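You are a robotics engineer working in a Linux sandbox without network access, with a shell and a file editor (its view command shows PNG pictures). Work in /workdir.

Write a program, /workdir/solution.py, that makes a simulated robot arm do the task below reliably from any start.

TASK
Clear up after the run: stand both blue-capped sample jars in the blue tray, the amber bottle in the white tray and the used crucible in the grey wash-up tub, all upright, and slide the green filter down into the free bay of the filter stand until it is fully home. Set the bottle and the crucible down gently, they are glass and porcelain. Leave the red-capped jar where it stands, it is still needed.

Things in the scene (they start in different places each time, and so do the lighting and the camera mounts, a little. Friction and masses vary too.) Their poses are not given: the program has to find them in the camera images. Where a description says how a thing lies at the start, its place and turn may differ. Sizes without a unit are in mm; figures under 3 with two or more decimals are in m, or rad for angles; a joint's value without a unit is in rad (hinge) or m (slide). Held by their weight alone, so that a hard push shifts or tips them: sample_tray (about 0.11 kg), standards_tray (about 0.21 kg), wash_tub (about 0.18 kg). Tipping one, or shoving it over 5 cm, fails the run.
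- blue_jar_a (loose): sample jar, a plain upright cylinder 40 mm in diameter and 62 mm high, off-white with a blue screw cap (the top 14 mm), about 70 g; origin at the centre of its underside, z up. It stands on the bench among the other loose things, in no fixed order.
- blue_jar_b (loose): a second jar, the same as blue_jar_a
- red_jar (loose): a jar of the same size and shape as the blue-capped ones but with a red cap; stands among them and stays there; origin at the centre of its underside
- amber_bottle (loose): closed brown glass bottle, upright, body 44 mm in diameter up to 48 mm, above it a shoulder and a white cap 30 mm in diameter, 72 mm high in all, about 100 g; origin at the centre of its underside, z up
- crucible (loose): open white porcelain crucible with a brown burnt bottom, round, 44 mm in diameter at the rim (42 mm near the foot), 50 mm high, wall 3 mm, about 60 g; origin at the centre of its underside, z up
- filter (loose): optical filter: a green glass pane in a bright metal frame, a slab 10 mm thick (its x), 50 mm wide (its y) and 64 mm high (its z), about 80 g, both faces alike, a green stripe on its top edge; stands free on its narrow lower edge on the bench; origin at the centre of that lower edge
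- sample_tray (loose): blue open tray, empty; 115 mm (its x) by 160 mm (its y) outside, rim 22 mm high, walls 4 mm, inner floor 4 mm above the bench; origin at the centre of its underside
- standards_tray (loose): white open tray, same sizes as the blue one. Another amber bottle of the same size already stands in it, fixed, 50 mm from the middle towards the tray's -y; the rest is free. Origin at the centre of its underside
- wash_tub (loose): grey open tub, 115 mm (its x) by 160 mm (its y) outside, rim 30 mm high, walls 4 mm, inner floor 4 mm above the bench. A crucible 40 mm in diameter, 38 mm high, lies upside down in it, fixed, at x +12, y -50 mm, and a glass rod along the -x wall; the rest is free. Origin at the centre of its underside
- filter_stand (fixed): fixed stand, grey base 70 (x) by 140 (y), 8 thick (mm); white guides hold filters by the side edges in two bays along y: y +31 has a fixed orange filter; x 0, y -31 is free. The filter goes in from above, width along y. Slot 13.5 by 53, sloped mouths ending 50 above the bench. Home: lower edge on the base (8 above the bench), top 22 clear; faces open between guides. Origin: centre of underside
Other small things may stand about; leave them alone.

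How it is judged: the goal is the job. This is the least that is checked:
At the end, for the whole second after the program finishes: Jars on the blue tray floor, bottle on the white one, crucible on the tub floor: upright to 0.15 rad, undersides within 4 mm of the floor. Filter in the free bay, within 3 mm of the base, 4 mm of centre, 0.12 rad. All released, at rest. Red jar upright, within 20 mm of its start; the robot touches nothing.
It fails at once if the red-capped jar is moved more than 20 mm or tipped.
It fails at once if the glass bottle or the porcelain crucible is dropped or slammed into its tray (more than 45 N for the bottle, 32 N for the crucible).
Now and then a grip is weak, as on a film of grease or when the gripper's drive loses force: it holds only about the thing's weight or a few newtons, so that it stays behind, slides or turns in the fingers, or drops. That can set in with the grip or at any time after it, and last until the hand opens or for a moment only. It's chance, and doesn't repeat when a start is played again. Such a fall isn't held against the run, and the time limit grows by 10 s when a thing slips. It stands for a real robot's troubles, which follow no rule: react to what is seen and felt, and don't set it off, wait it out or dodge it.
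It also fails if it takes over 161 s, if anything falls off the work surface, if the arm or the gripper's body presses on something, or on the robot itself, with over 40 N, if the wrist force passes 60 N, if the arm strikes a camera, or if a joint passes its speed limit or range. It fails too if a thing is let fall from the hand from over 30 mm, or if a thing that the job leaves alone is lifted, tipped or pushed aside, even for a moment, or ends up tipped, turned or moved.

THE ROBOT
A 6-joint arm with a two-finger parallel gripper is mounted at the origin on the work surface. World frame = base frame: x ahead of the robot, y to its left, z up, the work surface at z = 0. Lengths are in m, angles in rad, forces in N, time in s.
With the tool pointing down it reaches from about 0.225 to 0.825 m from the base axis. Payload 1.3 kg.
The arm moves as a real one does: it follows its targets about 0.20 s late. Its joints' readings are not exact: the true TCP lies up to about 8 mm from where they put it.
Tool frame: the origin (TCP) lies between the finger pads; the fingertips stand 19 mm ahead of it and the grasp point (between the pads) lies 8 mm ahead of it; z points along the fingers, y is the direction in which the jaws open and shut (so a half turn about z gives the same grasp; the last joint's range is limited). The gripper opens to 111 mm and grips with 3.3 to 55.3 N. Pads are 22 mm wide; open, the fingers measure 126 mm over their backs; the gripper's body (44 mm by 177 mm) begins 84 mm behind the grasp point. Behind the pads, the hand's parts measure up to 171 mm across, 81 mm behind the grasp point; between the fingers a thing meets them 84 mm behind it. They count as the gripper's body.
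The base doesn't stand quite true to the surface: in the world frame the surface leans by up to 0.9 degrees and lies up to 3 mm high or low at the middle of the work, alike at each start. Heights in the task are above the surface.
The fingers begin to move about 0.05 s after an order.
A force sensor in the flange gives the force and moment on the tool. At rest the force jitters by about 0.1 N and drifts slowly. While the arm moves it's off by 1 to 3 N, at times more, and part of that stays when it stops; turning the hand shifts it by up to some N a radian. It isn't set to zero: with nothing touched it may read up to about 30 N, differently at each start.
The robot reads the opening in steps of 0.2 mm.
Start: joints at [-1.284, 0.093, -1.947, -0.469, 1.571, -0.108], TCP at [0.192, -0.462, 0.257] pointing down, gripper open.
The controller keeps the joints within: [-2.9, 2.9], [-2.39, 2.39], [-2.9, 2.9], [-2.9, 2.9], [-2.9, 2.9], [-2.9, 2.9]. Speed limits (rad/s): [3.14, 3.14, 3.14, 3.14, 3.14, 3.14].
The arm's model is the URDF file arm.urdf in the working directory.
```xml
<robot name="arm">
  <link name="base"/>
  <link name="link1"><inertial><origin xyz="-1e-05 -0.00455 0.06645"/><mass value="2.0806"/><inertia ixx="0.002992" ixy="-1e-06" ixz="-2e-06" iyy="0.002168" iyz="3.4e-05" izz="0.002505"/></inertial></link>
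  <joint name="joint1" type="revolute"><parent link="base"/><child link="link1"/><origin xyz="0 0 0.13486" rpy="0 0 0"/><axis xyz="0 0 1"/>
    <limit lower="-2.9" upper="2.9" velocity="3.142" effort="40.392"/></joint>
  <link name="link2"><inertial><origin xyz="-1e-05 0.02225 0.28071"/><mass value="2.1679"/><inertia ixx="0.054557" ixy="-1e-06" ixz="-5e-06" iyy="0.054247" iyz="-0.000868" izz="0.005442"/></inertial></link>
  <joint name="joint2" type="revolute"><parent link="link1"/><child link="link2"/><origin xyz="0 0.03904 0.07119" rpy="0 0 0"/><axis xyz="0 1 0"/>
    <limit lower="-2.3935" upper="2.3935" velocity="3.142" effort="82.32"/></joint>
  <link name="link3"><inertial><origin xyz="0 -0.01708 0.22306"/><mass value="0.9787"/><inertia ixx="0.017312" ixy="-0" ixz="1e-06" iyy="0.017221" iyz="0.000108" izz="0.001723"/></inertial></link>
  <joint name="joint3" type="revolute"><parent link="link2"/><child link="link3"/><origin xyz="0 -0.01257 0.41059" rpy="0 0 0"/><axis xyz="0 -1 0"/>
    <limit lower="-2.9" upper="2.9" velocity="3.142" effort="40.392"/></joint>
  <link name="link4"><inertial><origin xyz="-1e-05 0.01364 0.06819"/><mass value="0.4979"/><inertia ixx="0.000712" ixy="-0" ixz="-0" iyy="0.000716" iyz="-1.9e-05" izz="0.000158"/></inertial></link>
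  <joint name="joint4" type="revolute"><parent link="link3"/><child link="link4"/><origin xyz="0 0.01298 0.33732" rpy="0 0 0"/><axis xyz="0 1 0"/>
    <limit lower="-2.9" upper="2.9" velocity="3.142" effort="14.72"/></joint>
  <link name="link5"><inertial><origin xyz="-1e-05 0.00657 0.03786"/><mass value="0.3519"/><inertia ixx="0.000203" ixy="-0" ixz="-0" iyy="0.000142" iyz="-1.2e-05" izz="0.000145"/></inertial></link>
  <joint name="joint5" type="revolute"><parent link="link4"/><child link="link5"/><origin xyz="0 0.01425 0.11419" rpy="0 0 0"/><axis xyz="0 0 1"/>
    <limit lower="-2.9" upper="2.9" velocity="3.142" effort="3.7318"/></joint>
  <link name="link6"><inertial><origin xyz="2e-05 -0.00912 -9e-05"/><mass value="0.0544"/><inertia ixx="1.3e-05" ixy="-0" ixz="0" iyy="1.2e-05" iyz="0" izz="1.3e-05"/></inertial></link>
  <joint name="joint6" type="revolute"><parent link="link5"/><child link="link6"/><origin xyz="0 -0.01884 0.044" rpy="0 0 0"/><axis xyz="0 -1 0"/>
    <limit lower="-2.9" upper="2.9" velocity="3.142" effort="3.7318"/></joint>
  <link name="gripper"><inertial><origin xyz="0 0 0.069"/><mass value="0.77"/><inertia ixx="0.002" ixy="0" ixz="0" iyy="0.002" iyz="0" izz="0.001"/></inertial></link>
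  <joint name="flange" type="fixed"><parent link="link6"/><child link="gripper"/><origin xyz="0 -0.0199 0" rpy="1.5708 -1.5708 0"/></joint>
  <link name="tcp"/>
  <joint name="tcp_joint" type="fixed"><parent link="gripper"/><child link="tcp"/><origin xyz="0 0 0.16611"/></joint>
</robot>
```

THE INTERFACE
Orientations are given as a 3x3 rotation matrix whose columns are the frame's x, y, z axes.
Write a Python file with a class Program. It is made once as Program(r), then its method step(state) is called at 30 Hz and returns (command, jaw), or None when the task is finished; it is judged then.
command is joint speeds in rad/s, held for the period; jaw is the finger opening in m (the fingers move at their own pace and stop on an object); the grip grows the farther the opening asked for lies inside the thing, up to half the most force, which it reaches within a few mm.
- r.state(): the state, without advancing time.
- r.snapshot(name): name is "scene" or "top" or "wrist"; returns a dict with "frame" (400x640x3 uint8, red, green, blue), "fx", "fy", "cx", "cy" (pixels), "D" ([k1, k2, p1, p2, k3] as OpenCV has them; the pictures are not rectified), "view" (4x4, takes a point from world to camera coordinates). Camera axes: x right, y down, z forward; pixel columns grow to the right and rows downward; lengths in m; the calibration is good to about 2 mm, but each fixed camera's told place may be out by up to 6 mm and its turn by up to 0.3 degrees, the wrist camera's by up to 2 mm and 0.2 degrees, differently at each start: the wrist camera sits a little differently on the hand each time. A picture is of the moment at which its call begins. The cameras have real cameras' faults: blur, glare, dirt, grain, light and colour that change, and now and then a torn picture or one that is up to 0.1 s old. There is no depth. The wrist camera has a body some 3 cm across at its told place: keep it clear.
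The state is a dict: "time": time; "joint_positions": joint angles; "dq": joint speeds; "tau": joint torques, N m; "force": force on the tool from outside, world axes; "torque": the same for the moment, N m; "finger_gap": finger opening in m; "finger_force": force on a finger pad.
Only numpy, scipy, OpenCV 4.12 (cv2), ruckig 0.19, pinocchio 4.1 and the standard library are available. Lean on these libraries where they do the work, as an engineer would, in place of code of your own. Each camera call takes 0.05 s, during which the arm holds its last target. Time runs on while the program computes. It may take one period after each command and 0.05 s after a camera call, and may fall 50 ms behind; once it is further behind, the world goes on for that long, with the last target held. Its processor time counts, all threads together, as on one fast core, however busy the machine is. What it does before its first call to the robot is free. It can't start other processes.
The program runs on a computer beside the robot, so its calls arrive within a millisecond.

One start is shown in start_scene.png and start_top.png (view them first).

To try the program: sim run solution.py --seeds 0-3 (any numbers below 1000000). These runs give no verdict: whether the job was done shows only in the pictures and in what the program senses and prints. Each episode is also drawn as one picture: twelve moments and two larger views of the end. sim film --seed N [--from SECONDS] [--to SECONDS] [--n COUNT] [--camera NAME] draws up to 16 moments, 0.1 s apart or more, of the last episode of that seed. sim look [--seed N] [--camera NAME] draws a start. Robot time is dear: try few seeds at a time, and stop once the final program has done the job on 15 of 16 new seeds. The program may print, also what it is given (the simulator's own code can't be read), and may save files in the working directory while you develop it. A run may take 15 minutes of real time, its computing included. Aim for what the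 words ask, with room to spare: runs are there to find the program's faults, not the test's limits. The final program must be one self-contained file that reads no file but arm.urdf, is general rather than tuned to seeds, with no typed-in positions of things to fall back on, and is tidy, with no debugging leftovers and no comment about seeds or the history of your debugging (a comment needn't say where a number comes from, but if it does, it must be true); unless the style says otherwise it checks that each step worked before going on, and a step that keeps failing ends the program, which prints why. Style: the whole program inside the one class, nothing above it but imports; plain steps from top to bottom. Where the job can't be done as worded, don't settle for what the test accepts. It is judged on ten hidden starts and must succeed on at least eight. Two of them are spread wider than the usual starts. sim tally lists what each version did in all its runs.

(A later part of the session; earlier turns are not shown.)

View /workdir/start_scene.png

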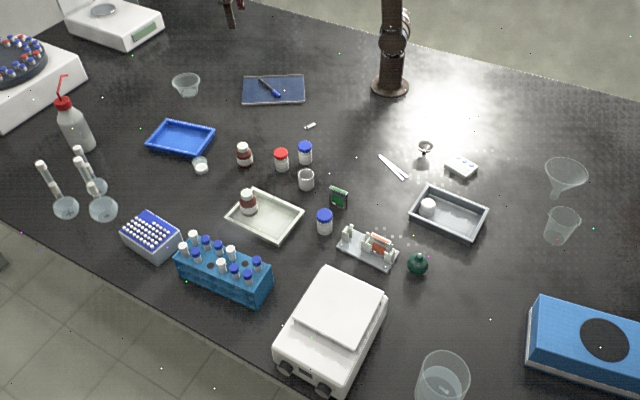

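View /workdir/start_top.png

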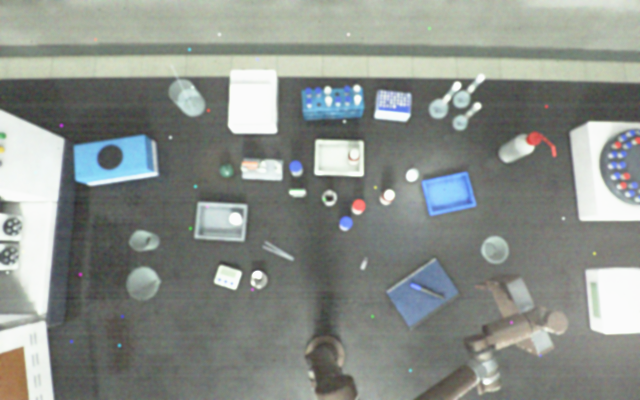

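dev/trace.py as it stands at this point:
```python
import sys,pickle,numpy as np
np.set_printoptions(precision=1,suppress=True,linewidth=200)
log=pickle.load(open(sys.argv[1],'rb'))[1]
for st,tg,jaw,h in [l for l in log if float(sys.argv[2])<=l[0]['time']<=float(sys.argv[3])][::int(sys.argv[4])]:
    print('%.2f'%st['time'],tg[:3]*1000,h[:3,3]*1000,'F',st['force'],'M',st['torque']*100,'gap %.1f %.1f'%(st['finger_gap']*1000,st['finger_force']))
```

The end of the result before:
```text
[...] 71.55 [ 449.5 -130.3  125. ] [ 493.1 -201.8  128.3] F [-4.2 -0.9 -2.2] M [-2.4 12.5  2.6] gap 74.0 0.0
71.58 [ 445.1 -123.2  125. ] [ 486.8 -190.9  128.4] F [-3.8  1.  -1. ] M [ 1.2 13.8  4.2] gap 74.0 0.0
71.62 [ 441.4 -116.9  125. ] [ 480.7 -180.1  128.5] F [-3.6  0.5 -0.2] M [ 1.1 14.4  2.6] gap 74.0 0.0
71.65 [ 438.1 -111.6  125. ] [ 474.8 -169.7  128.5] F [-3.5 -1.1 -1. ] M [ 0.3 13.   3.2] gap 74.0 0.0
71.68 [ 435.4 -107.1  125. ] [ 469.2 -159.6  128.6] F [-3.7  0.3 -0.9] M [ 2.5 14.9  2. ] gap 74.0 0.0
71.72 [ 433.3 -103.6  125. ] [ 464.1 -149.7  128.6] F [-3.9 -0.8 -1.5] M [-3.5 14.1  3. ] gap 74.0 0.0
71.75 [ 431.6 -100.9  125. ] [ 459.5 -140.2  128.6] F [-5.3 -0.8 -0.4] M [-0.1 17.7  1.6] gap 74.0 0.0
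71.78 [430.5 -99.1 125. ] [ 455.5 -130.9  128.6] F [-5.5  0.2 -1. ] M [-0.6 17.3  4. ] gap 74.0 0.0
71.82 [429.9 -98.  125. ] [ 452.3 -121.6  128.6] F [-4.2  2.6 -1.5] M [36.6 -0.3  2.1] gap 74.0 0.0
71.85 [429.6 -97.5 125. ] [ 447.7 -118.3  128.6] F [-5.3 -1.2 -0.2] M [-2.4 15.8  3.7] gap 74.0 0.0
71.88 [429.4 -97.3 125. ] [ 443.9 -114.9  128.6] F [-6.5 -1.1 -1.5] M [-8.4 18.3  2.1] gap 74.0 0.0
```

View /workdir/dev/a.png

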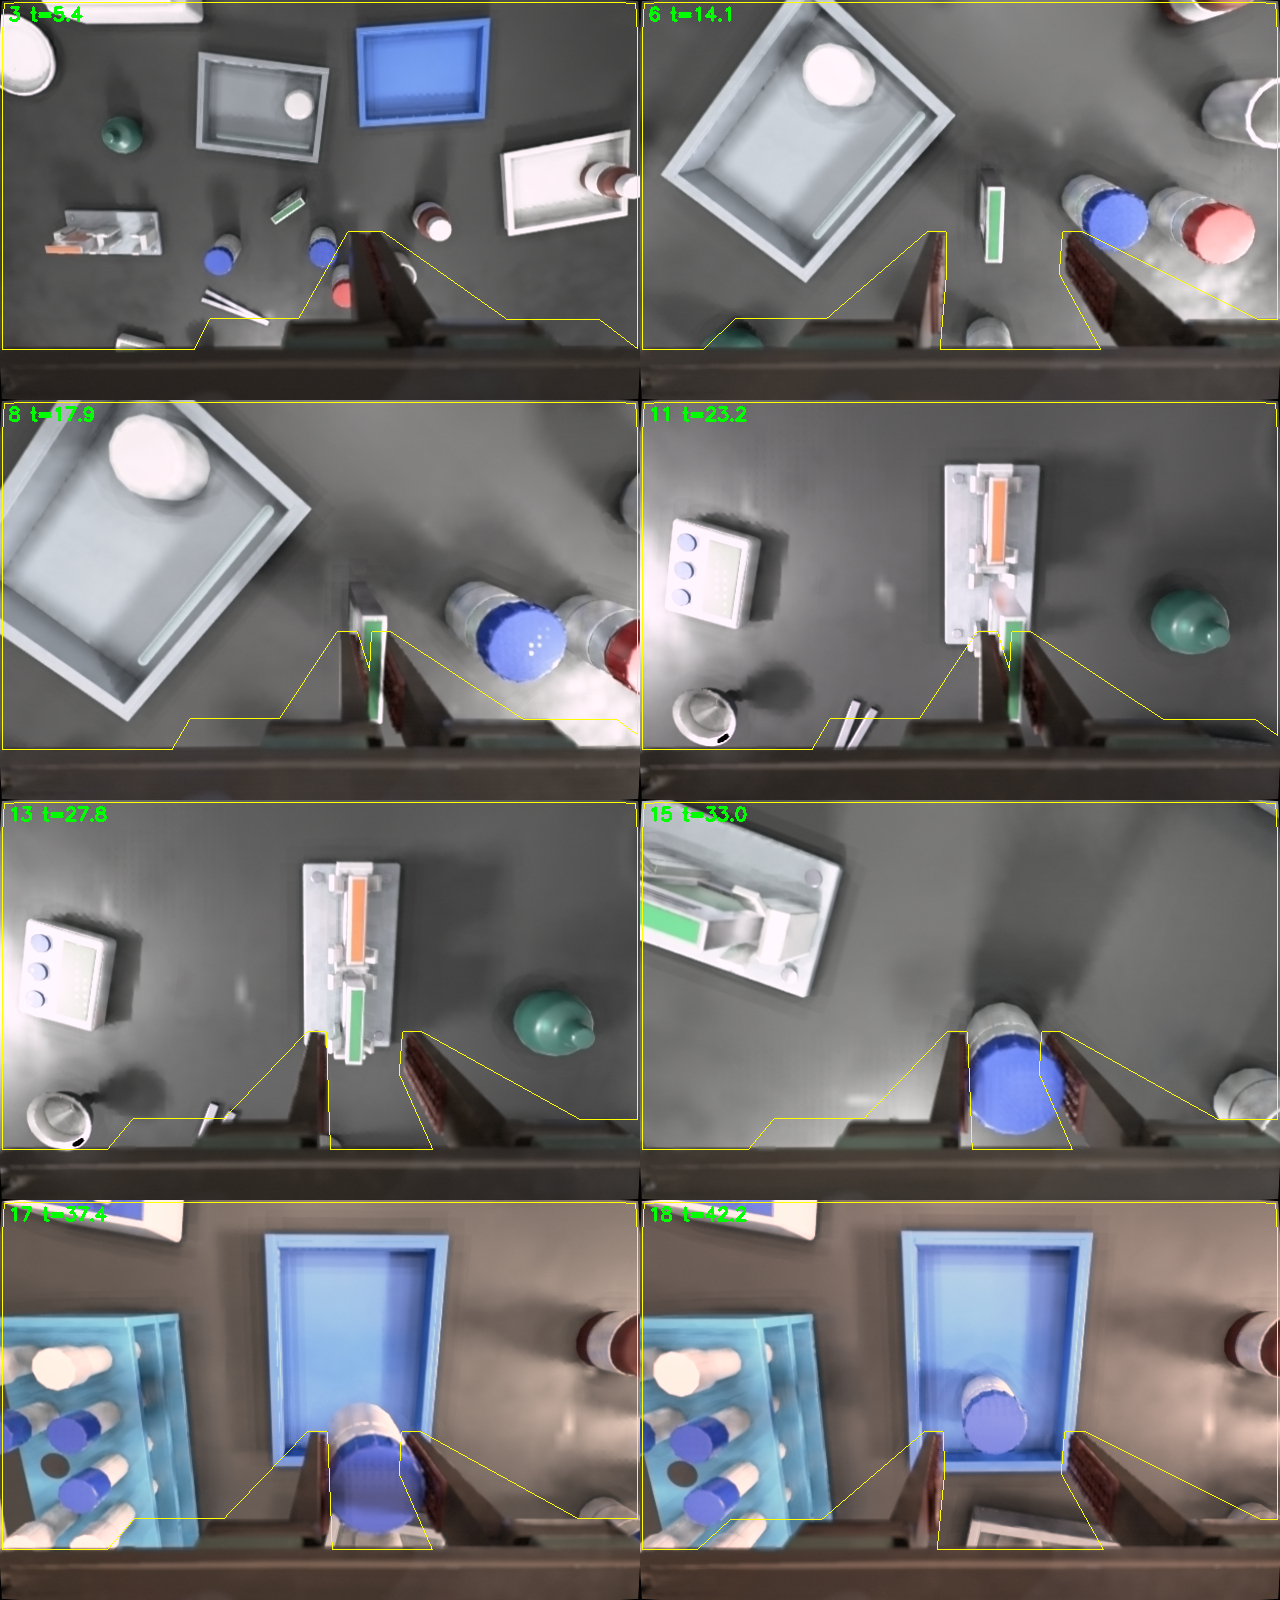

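```bash
cd /workdir; python dev/trace.py dev/data/r000.pkl 25.7 26.8 1; python dev/trace.py dev/data/r000.pkl 39.9 41 1;python dev/trace.py dev/data/r000.pkl 75.6 77 2; python - <<'E'
import pickle,cv2,numpy as np
L=pickle.load(open('dev/data/r000.pkl','rb'))[0]
cv2.imwrite('dev/a.png',cv2.resize(np.hstack([L[i]['image'][50:350,290:430,::-1] for i in (8,11,13)]),None,fx=3.5,fy=3.5,interpolation=cv2.INTER_CUBIC))
E
```

View /workdir/dev/a.png

```text
25.72 [482.3 311.8  90.2] [483.3 311.2  92.8] F [ 0.5  2.1 -2.3] M [10.2 -3.6 -0. ] gap 9.9 27.6
25.75 [482.3 311.8  89.8] [483.2 311.3  92.4] F [ 0.1  1.3 -1.8] M [ 6.8 -1.   1. ] gap 9.9 27.6
25.78 [482.3 311.8  89.4] [483.2 311.3  92. ] F [-0.2  1.8 -1.6] M [ 9.1 -1.1  1.5] gap 9.9 27.6
25.82 [482.3 311.8  89. ] [483.2 311.3  91.6] F [ 0.3  1.7 -1.8] M [ 9.9 -1.4  1.6] gap 9.9 27.6
25.85 [482.3 311.8  88.6] [483.3 311.2  91.2] F [ 0.7  1.6 -1.4] M [ 7.7 -2.3  0.2] gap 9.9 27.6
25.88 [482.3 311.8  88.2] [483.3 311.2  90.8] F [ 0.2  1.6 -1.4] M [ 8.3 -0.5  1.3] gap 9.9 27.6
25.92 [482.3 311.8  87.8] [483.4 311.1  90.4] F [-0.2  1.6 -0.6] M [-0.7  2.4  2.2] gap 9.9 27.6
25.95 [482.3 311.8  87.4] [483.6 310.9  90.2] F [-0.4  1.4 -0.3] M [-1.6  5.3  2.8] gap 9.9 27.6
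25.98 [482.3 311.8  87. ] [483.8 310.8  90. ] F [-0.5  1.3 -0. ] M [-10.7   8.    1.3] gap 9.9 27.6
26.02 [482.3 311.8  86.6] [484.  310.6  89.8] F [-1.1  1.   0.3] M [-18.4  13.6   2.2] gap 9.9 27.6
26.05 [482.3 311.8  86.2] [484.2 310.5  89.6] F [-1.   0.5  0.7] M [-28.2  16.    2.9] gap 9.9 27.6
26.08 [482.3 311.8  85.8] [484.4 310.4  89.4] F [-0.8 -0.1  2.4] M [-37.   25.2   2.8] gap 9.9 27.6
26.12 [482.3 311.8  85.4] [484.5 310.3  89.2] F [-1.6 -0.6  3.7] M [-48.7  40.9   2.9] gap 9.9 27.6
26.15 [482.3 311.8  87.8] [484.5 310.3  89.1] F [-2.  -1.3  5.3] M [-63.   60.3   2.3] gap 9.9 27.6
26.18 [482.3 311.8  87.8] [484.6 310.3  89. ] F [-2.6 -2.5  6. ] M [-75.8  76.6  -0.6] gap 9.9 27.6
26.22 [482.3 311.8  87.8] [484.7 310.2  88.8] F [-3.8 -2.9  6.8] M [-83.3  92.5   0.7] gap 9.9 27.6
26.25 [482.3 311.8  87.8] [484.7 310.5  88.8] F [ 0.7 -1.2 -0.2] M [-21.7  -7.6   2. ] gap 10.4 0.0
26.28 [482.3 311.8  87.8] [483.5 312.9  87.9] F [ 1.3  2.6 -2. ] M [ 16.9 -11.4   0.6] gap 13.3 0.0
26.32 [482.3 311.8  87.8] [481.4 314.1  86.8] F [-1.8  1.3 -2.6] M [6.  9.4 1.5] gap 17.5 0.0
26.35 [482.3 311.8  87.8] [481.3 314.6  86.8] F [-0.9  2.5 -2.5] M [10.2  2.2  0.1] gap 22.1 0.0
26.38 [482.3 311.8  87.8] [481.5 314.6  87.3] F [-1.4  1.8 -2. ] M [ 9.   3.5 -0.7] gap 27.2 0.0
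26.42 [482.3 311.8  87.8] [481.7 314.5  87.4] F [-0.4  1.4 -1.2] M [ 9.9 -0.3  0.9] gap 32.3 0.0
26.45 [482.3 311.8  87.8] [481.5 314.3  87. ] F [-0.8  2.2 -1.6] M [13.2  0.9  2.4] gap 36.2 0.0
26.48 [482.3 311.8  87.8] [481.4 313.7  86.7] F [-1.8  1.4 -2.3] M [7.1 6.6 0.6] gap 38.0 0.0
26.52 [482.3 311.8  87.8] [482.1 313.4  87.1] F [-1.1  1.4 -1.9] M [ 9.6 -1.7 -0.6] gap 39.1 0.0
26.55 [482.3 311.8  87.8] [482.5 312.9  87.4] F [-0.4  1.6 -0.5] M [ 9.3 -0.1  1. ] gap 39.6 0.0
26.58 [482.3 311.8  87.8] [482.7 312.3  87.1] F [ 0.6  2.  -1. ] M [10.6 -3.1  0.9] gap 39.8 0.0
26.62 [482.3 311.8  87.8] [482.6 311.5  86.7] F [-1.2  2.2 -0.9] M [9.7 4.6 2.2] gap 39.8 0.0
26.65 [482.3 311.8  87.8] [482.9 311.   86.6] F [-0.5  1.9 -2.1] M [8.2 4.1 2.3] gap 40.0 0.0
26.68 [482.3 311.8  87.8] [483.3 310.7  86.9] F [-0.6  2.7 -1.3] M [11.8  3.8  0. ] gap 40.0 0.0
26.72 [482.3 311.8  88. ] [483.7 310.2  87. ] F [-0.6  1.8 -0.5] M [9.2 3.7 0.1] gap 40.0 0.0
26.75 [482.3 311.8  88.6] [483.9 309.5  86.7] F [ 0.1  1.9 -1.6] M [ 9.6 -0.4  0.1] gap 40.0 0.0
26.78 [482.3 311.8  89.8] [483.6 309.5  86.5] F [-0.1  1.6 -2.2] M [ 9.5  3.5 -1. ] gap 40.0 0.0
39.90 [710.7 -80.2  45. ] [710.9 -81.6  46.6] F [-5.7  0.8 -2.2] M [ 4.3 15.9  3.6] gap 39.3 27.6
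39.93 [710.7 -80.2  44.7] [710.9 -81.6  46.3] F [-5.9  1.  -2. ] M [ 2.5 14.9  4.7] gap 39.3 27.6
39.97 [710.7 -80.2  44.5] [710.9 -81.6  46.1] F [-6.   0.9 -2. ] M [ 1.9 14.5  5.1] gap 39.3 27.6
40.00 [710.7 -80.2  44.2] [710.9 -81.6  45.8] F [-6.1  0.9 -1.8] M [ 2.5 16.9  4.1] gap 39.3 27.6
40.03 [710.7 -80.2  43.9] [710.9 -81.6  45.5] F [-6.1  1.1 -1.2] M [ 2.8 16.7  4.9] gap 39.3 27.6
40.07 [710.7 -80.2  43.7] [710.9 -81.6  45.3] F [-6.2  1.  -1.8] M [ 3.8 17.3  4.3] gap 39.3 27.6
40.10 [710.7 -80.2  43.4] [710.9 -81.6  45. ] F [-6.   0.4 -1.7] M [ 1.4 15.6  5.5] gap 39.3 27.6
40.13 [710.7 -80.2  43.1] [710.9 -81.6  44.7] F [-5.7  0.6 -2.2] M [ 3.2 14.2  5.2] gap 39.3 27.6
40.17 [710.7 -80.2  42.9] [710.9 -81.6  44.5] F [-5.4  0.9 -2. ] M [ 3.5 14.7  4.6] gap 39.3 27.6
40.20 [710.7 -80.2  42.6] [710.9 -81.6  44.2] F [-5.6  0.5 -1.4] M [ 3.9 15.2  4.1] gap 39.3 27.6
40.23 [710.7 -80.2  42.3] [710.9 -81.6  43.9] F [-4.9  0.6 -1.8] M [ 2.4 14.8  4.2] gap 39.3 27.6
40.27 [710.7 -80.2  42.1] [710.9 -81.6  43.7] F [-5.3  0.4 -1.9] M [ 1.8 14.4  4.2] gap 39.3 27.6
40.30 [710.7 -80.2  41.8] [711.  -81.6  43.4] F [-6.1 -0.3 -0.4] M [ 0.5 27.4  6.3] gap 39.3 27.6
40.33 [710.7 -80.2  41.5] [711.1 -81.7  43.5] F [-5.6 -0.2 -1.1] M [ 0.6 14.2  5.2] gap 39.3 27.6
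40.37 [710.7 -80.2  41.3] [711.3 -81.7  43.4] F [-6.6 -0.3 -0. ] M [ 2.  29.3  7. ] gap 39.3 27.6
40.40 [710.7 -80.2  41. ] [711.4 -81.7  43.4] F [-5.9  0.5 -1. ] M [ 2.3 23.8  3.5] gap 39.3 27.6
40.43 [710.7 -80.2  42.6] [711.5 -81.7  43.4] F [-6.5 -0.2  0.4] M [ 3.4 30.1  6.7] gap 39.3 27.6
40.47 [710.7 -80.2  42.6] [711.7 -81.8  43.4] F [-6.9 -0.4  0.5] M [ 1.8 31.4  5.2] gap 39.3 27.6
40.50 [710.7 -80.2  42.6] [711.8 -81.8  43.3] F [-6.8 -0.3  1. ] M [ 4.3 34.7  6.4] gap 39.3 27.6
40.53 [710.7 -80.2  42.6] [711.8 -81.8  43.3] F [-5.9 -0.  -0.5] M [ 1.8 17.2  4.7] gap 40.0 0.1
40.57 [710.7 -80.2  42.6] [711.5 -81.8  42.7] F [-5.5  0.1 -0.9] M [-0.6 15.5  5. ] gap 42.7 0.0
40.60 [710.7 -80.2  42.6] [711.1 -81.7  42. ] F [-5.5  0.5 -1.1] M [ 0.5 15.   4.9] gap 46.9 0.0
40.63 [710.7 -80.2  42.6] [710.8 -81.6  41.7] F [-5.3  1.1 -1.4] M [ 6.  16.7  4.4] gap 51.5 0.0
40.67 [710.7 -80.2  42.6] [710.9 -81.6  41.8] F [-5.4  1.  -0.9] M [ 3.2 16.5  4.8] gap 56.4 0.0
40.70 [710.7 -80.2  42.6] [711.1 -81.6  42. ] F [-5.5  0.7 -0.8] M [ 2.5 14.6  5.2] gap 59.2 0.0
40.73 [710.7 -80.2  42.6] [711.1 -81.6  42.1] F [-5.3  0.3 -1.2] M [ 0.9 14.5  4.7] gap 60.6 0.0
40.77 [710.7 -80.2  42.6] [711.  -81.6  41.9] F [-5.2  0.3 -1.2] M [ 1.7 15.2  3. ] gap 61.2 0.0
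40.80 [710.7 -80.2  42.6] [710.9 -81.6  41.7] F [-5.6  0.2 -1.3] M [ 1.4 18.   6.4] gap 61.7 0.0
40.83 [710.7 -80.2  42.6] [710.9 -81.6  41.8] F [-5.5 -0.  -1.6] M [ 2.7 13.7  4.3] gap 61.9 0.0
40.87 [710.7 -80.2  42.6] [711.1 -81.6  42. ] F [-5.3 -0.1 -1.2] M [ 1.5 15.6  5.9] gap 61.9 0.0
40.90 [710.7 -80.2  42.6] [711.1 -81.6  42.1] F [-5.2 -0.1 -1.1] M [ 0.8 13.5  5.9] gap 61.9 0.0
40.93 [710.7 -80.2  42.8] [711.  -81.6  41.9] F [-5.3  0.3 -1.5] M [ 2.  14.7  4.1] gap 61.9 0.0
40.97 [710.7 -80.2  43.4] [710.9 -81.6  41.7] F [-5.3  0.6 -1.2] M [ 1.4 14.   3.9] gap 61.9 0.0
41.00 [710.7 -80.2  44.6] [710.9 -81.6  41.8] F [-5.7  0.6 -1.3] M [ 2.1 14.9  3.5] gap 62.1 0.0
75.60 [429.3 -95.4  30.1] [429.7 -96.2  30. ] F [-4.9 -0.6 -0.5] M [-0.8 21.9  2.6] gap 43.8 7.5
75.67 [429.3 -95.4  30.1] [429.7 -96.2  30. ] F [-4.4 -1.9 -1.2] M [-4.  13.2  3. ] gap 43.3 27.6
75.73 [429.3 -95.4  30.2] [429.7 -96.2  30. ] F [-4.3 -1.8 -1.2] M [-3.7  9.5  3.1] gap 43.3 27.6
75.95 [429.3 -95.4  31. ] [429.7 -96.2  30. ] F [-4.5 -1.6 -1.1] M [-4.4 10.5  1.4] gap 43.3 27.6
76.02 [429.3 -95.4  33.9] [429.7 -96.2  30. ] F [-4.4 -2.  -1.5] M [-3.3  9.3  2.6] gap 43.3 27.6
76.08 [429.3 -95.4  38.7] [429.7 -96.2  30. ] F [-4.4 -1.5 -1.5] M [-1.4 10.2  2.3] gap 43.3 27.6
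76.15 [429.3 -95.4  43.8] [429.5 -96.1  30. ] F [-3.4 -2.4 -0.8] M [-8.4 -3.6  3.2] gap 43.3 27.6
76.22 [429.3 -95.4  48. ] [427.1 -95.6  30.5] F [-4.4 -1.1 -2.7] M [ 2.  16.6  2.1] gap 43.3 27.6
76.28 [429.3 -95.4  49.8] [426.7 -95.9  34.3] F [-4.6 -2.7 -3.1] M [-5.   7.4  3.3] gap 43.3 27.6
76.35 [429.3 -95.4  50.1] [425.7 -95.9  38.3] F [-4.8 -1.  -1.7] M [-2.3 11.4  1.9] gap 43.3 27.6
76.42 [429.3 -95.4  50.1] [426.2 -96.1  42.3] F [-4.8 -1.6 -1.6] M [-2.7 10.4  2.6] gap 43.3 27.6
76.48 [429.3 -95.4  50.1] [427.4 -96.3  45.6] F [-4.6 -1.1 -1.9] M [-1.7  8.5  1.6] gap 43.3 27.6
76.55 [429.3 -95.4  50.1] [428.  -96.3  47.3] F [-4.4 -0.8 -2. ] M [ 0.  10.8  2.1] gap 43.3 27.6
76.62 [429.3 -95.4  50.1] [428.4 -96.2  48.4] F [-4.5 -1.4 -2.2] M [-2.9 11.5  1.5] gap 43.3 27.6
76.68 [429.3 -95.4  50.1] [428.7 -96.3  49. ] F [-4.2 -1.  -1.7] M [-1.7 10.4  2.1] gap 43.3 20.6
76.75 [429.3 -95.4  50.1] [428.9 -96.2  49.3] F [-4.6 -1.1 -2.3] M [-2.4 10.3  2.4] gap 43.5 17.8
76.97 [429.3 -95.4  50.4] [429.4 -96.2  49.8] F [-5.1 -0.9 -2.3] M [-2.6 11.4  2.7] gap 43.5 17.7
```

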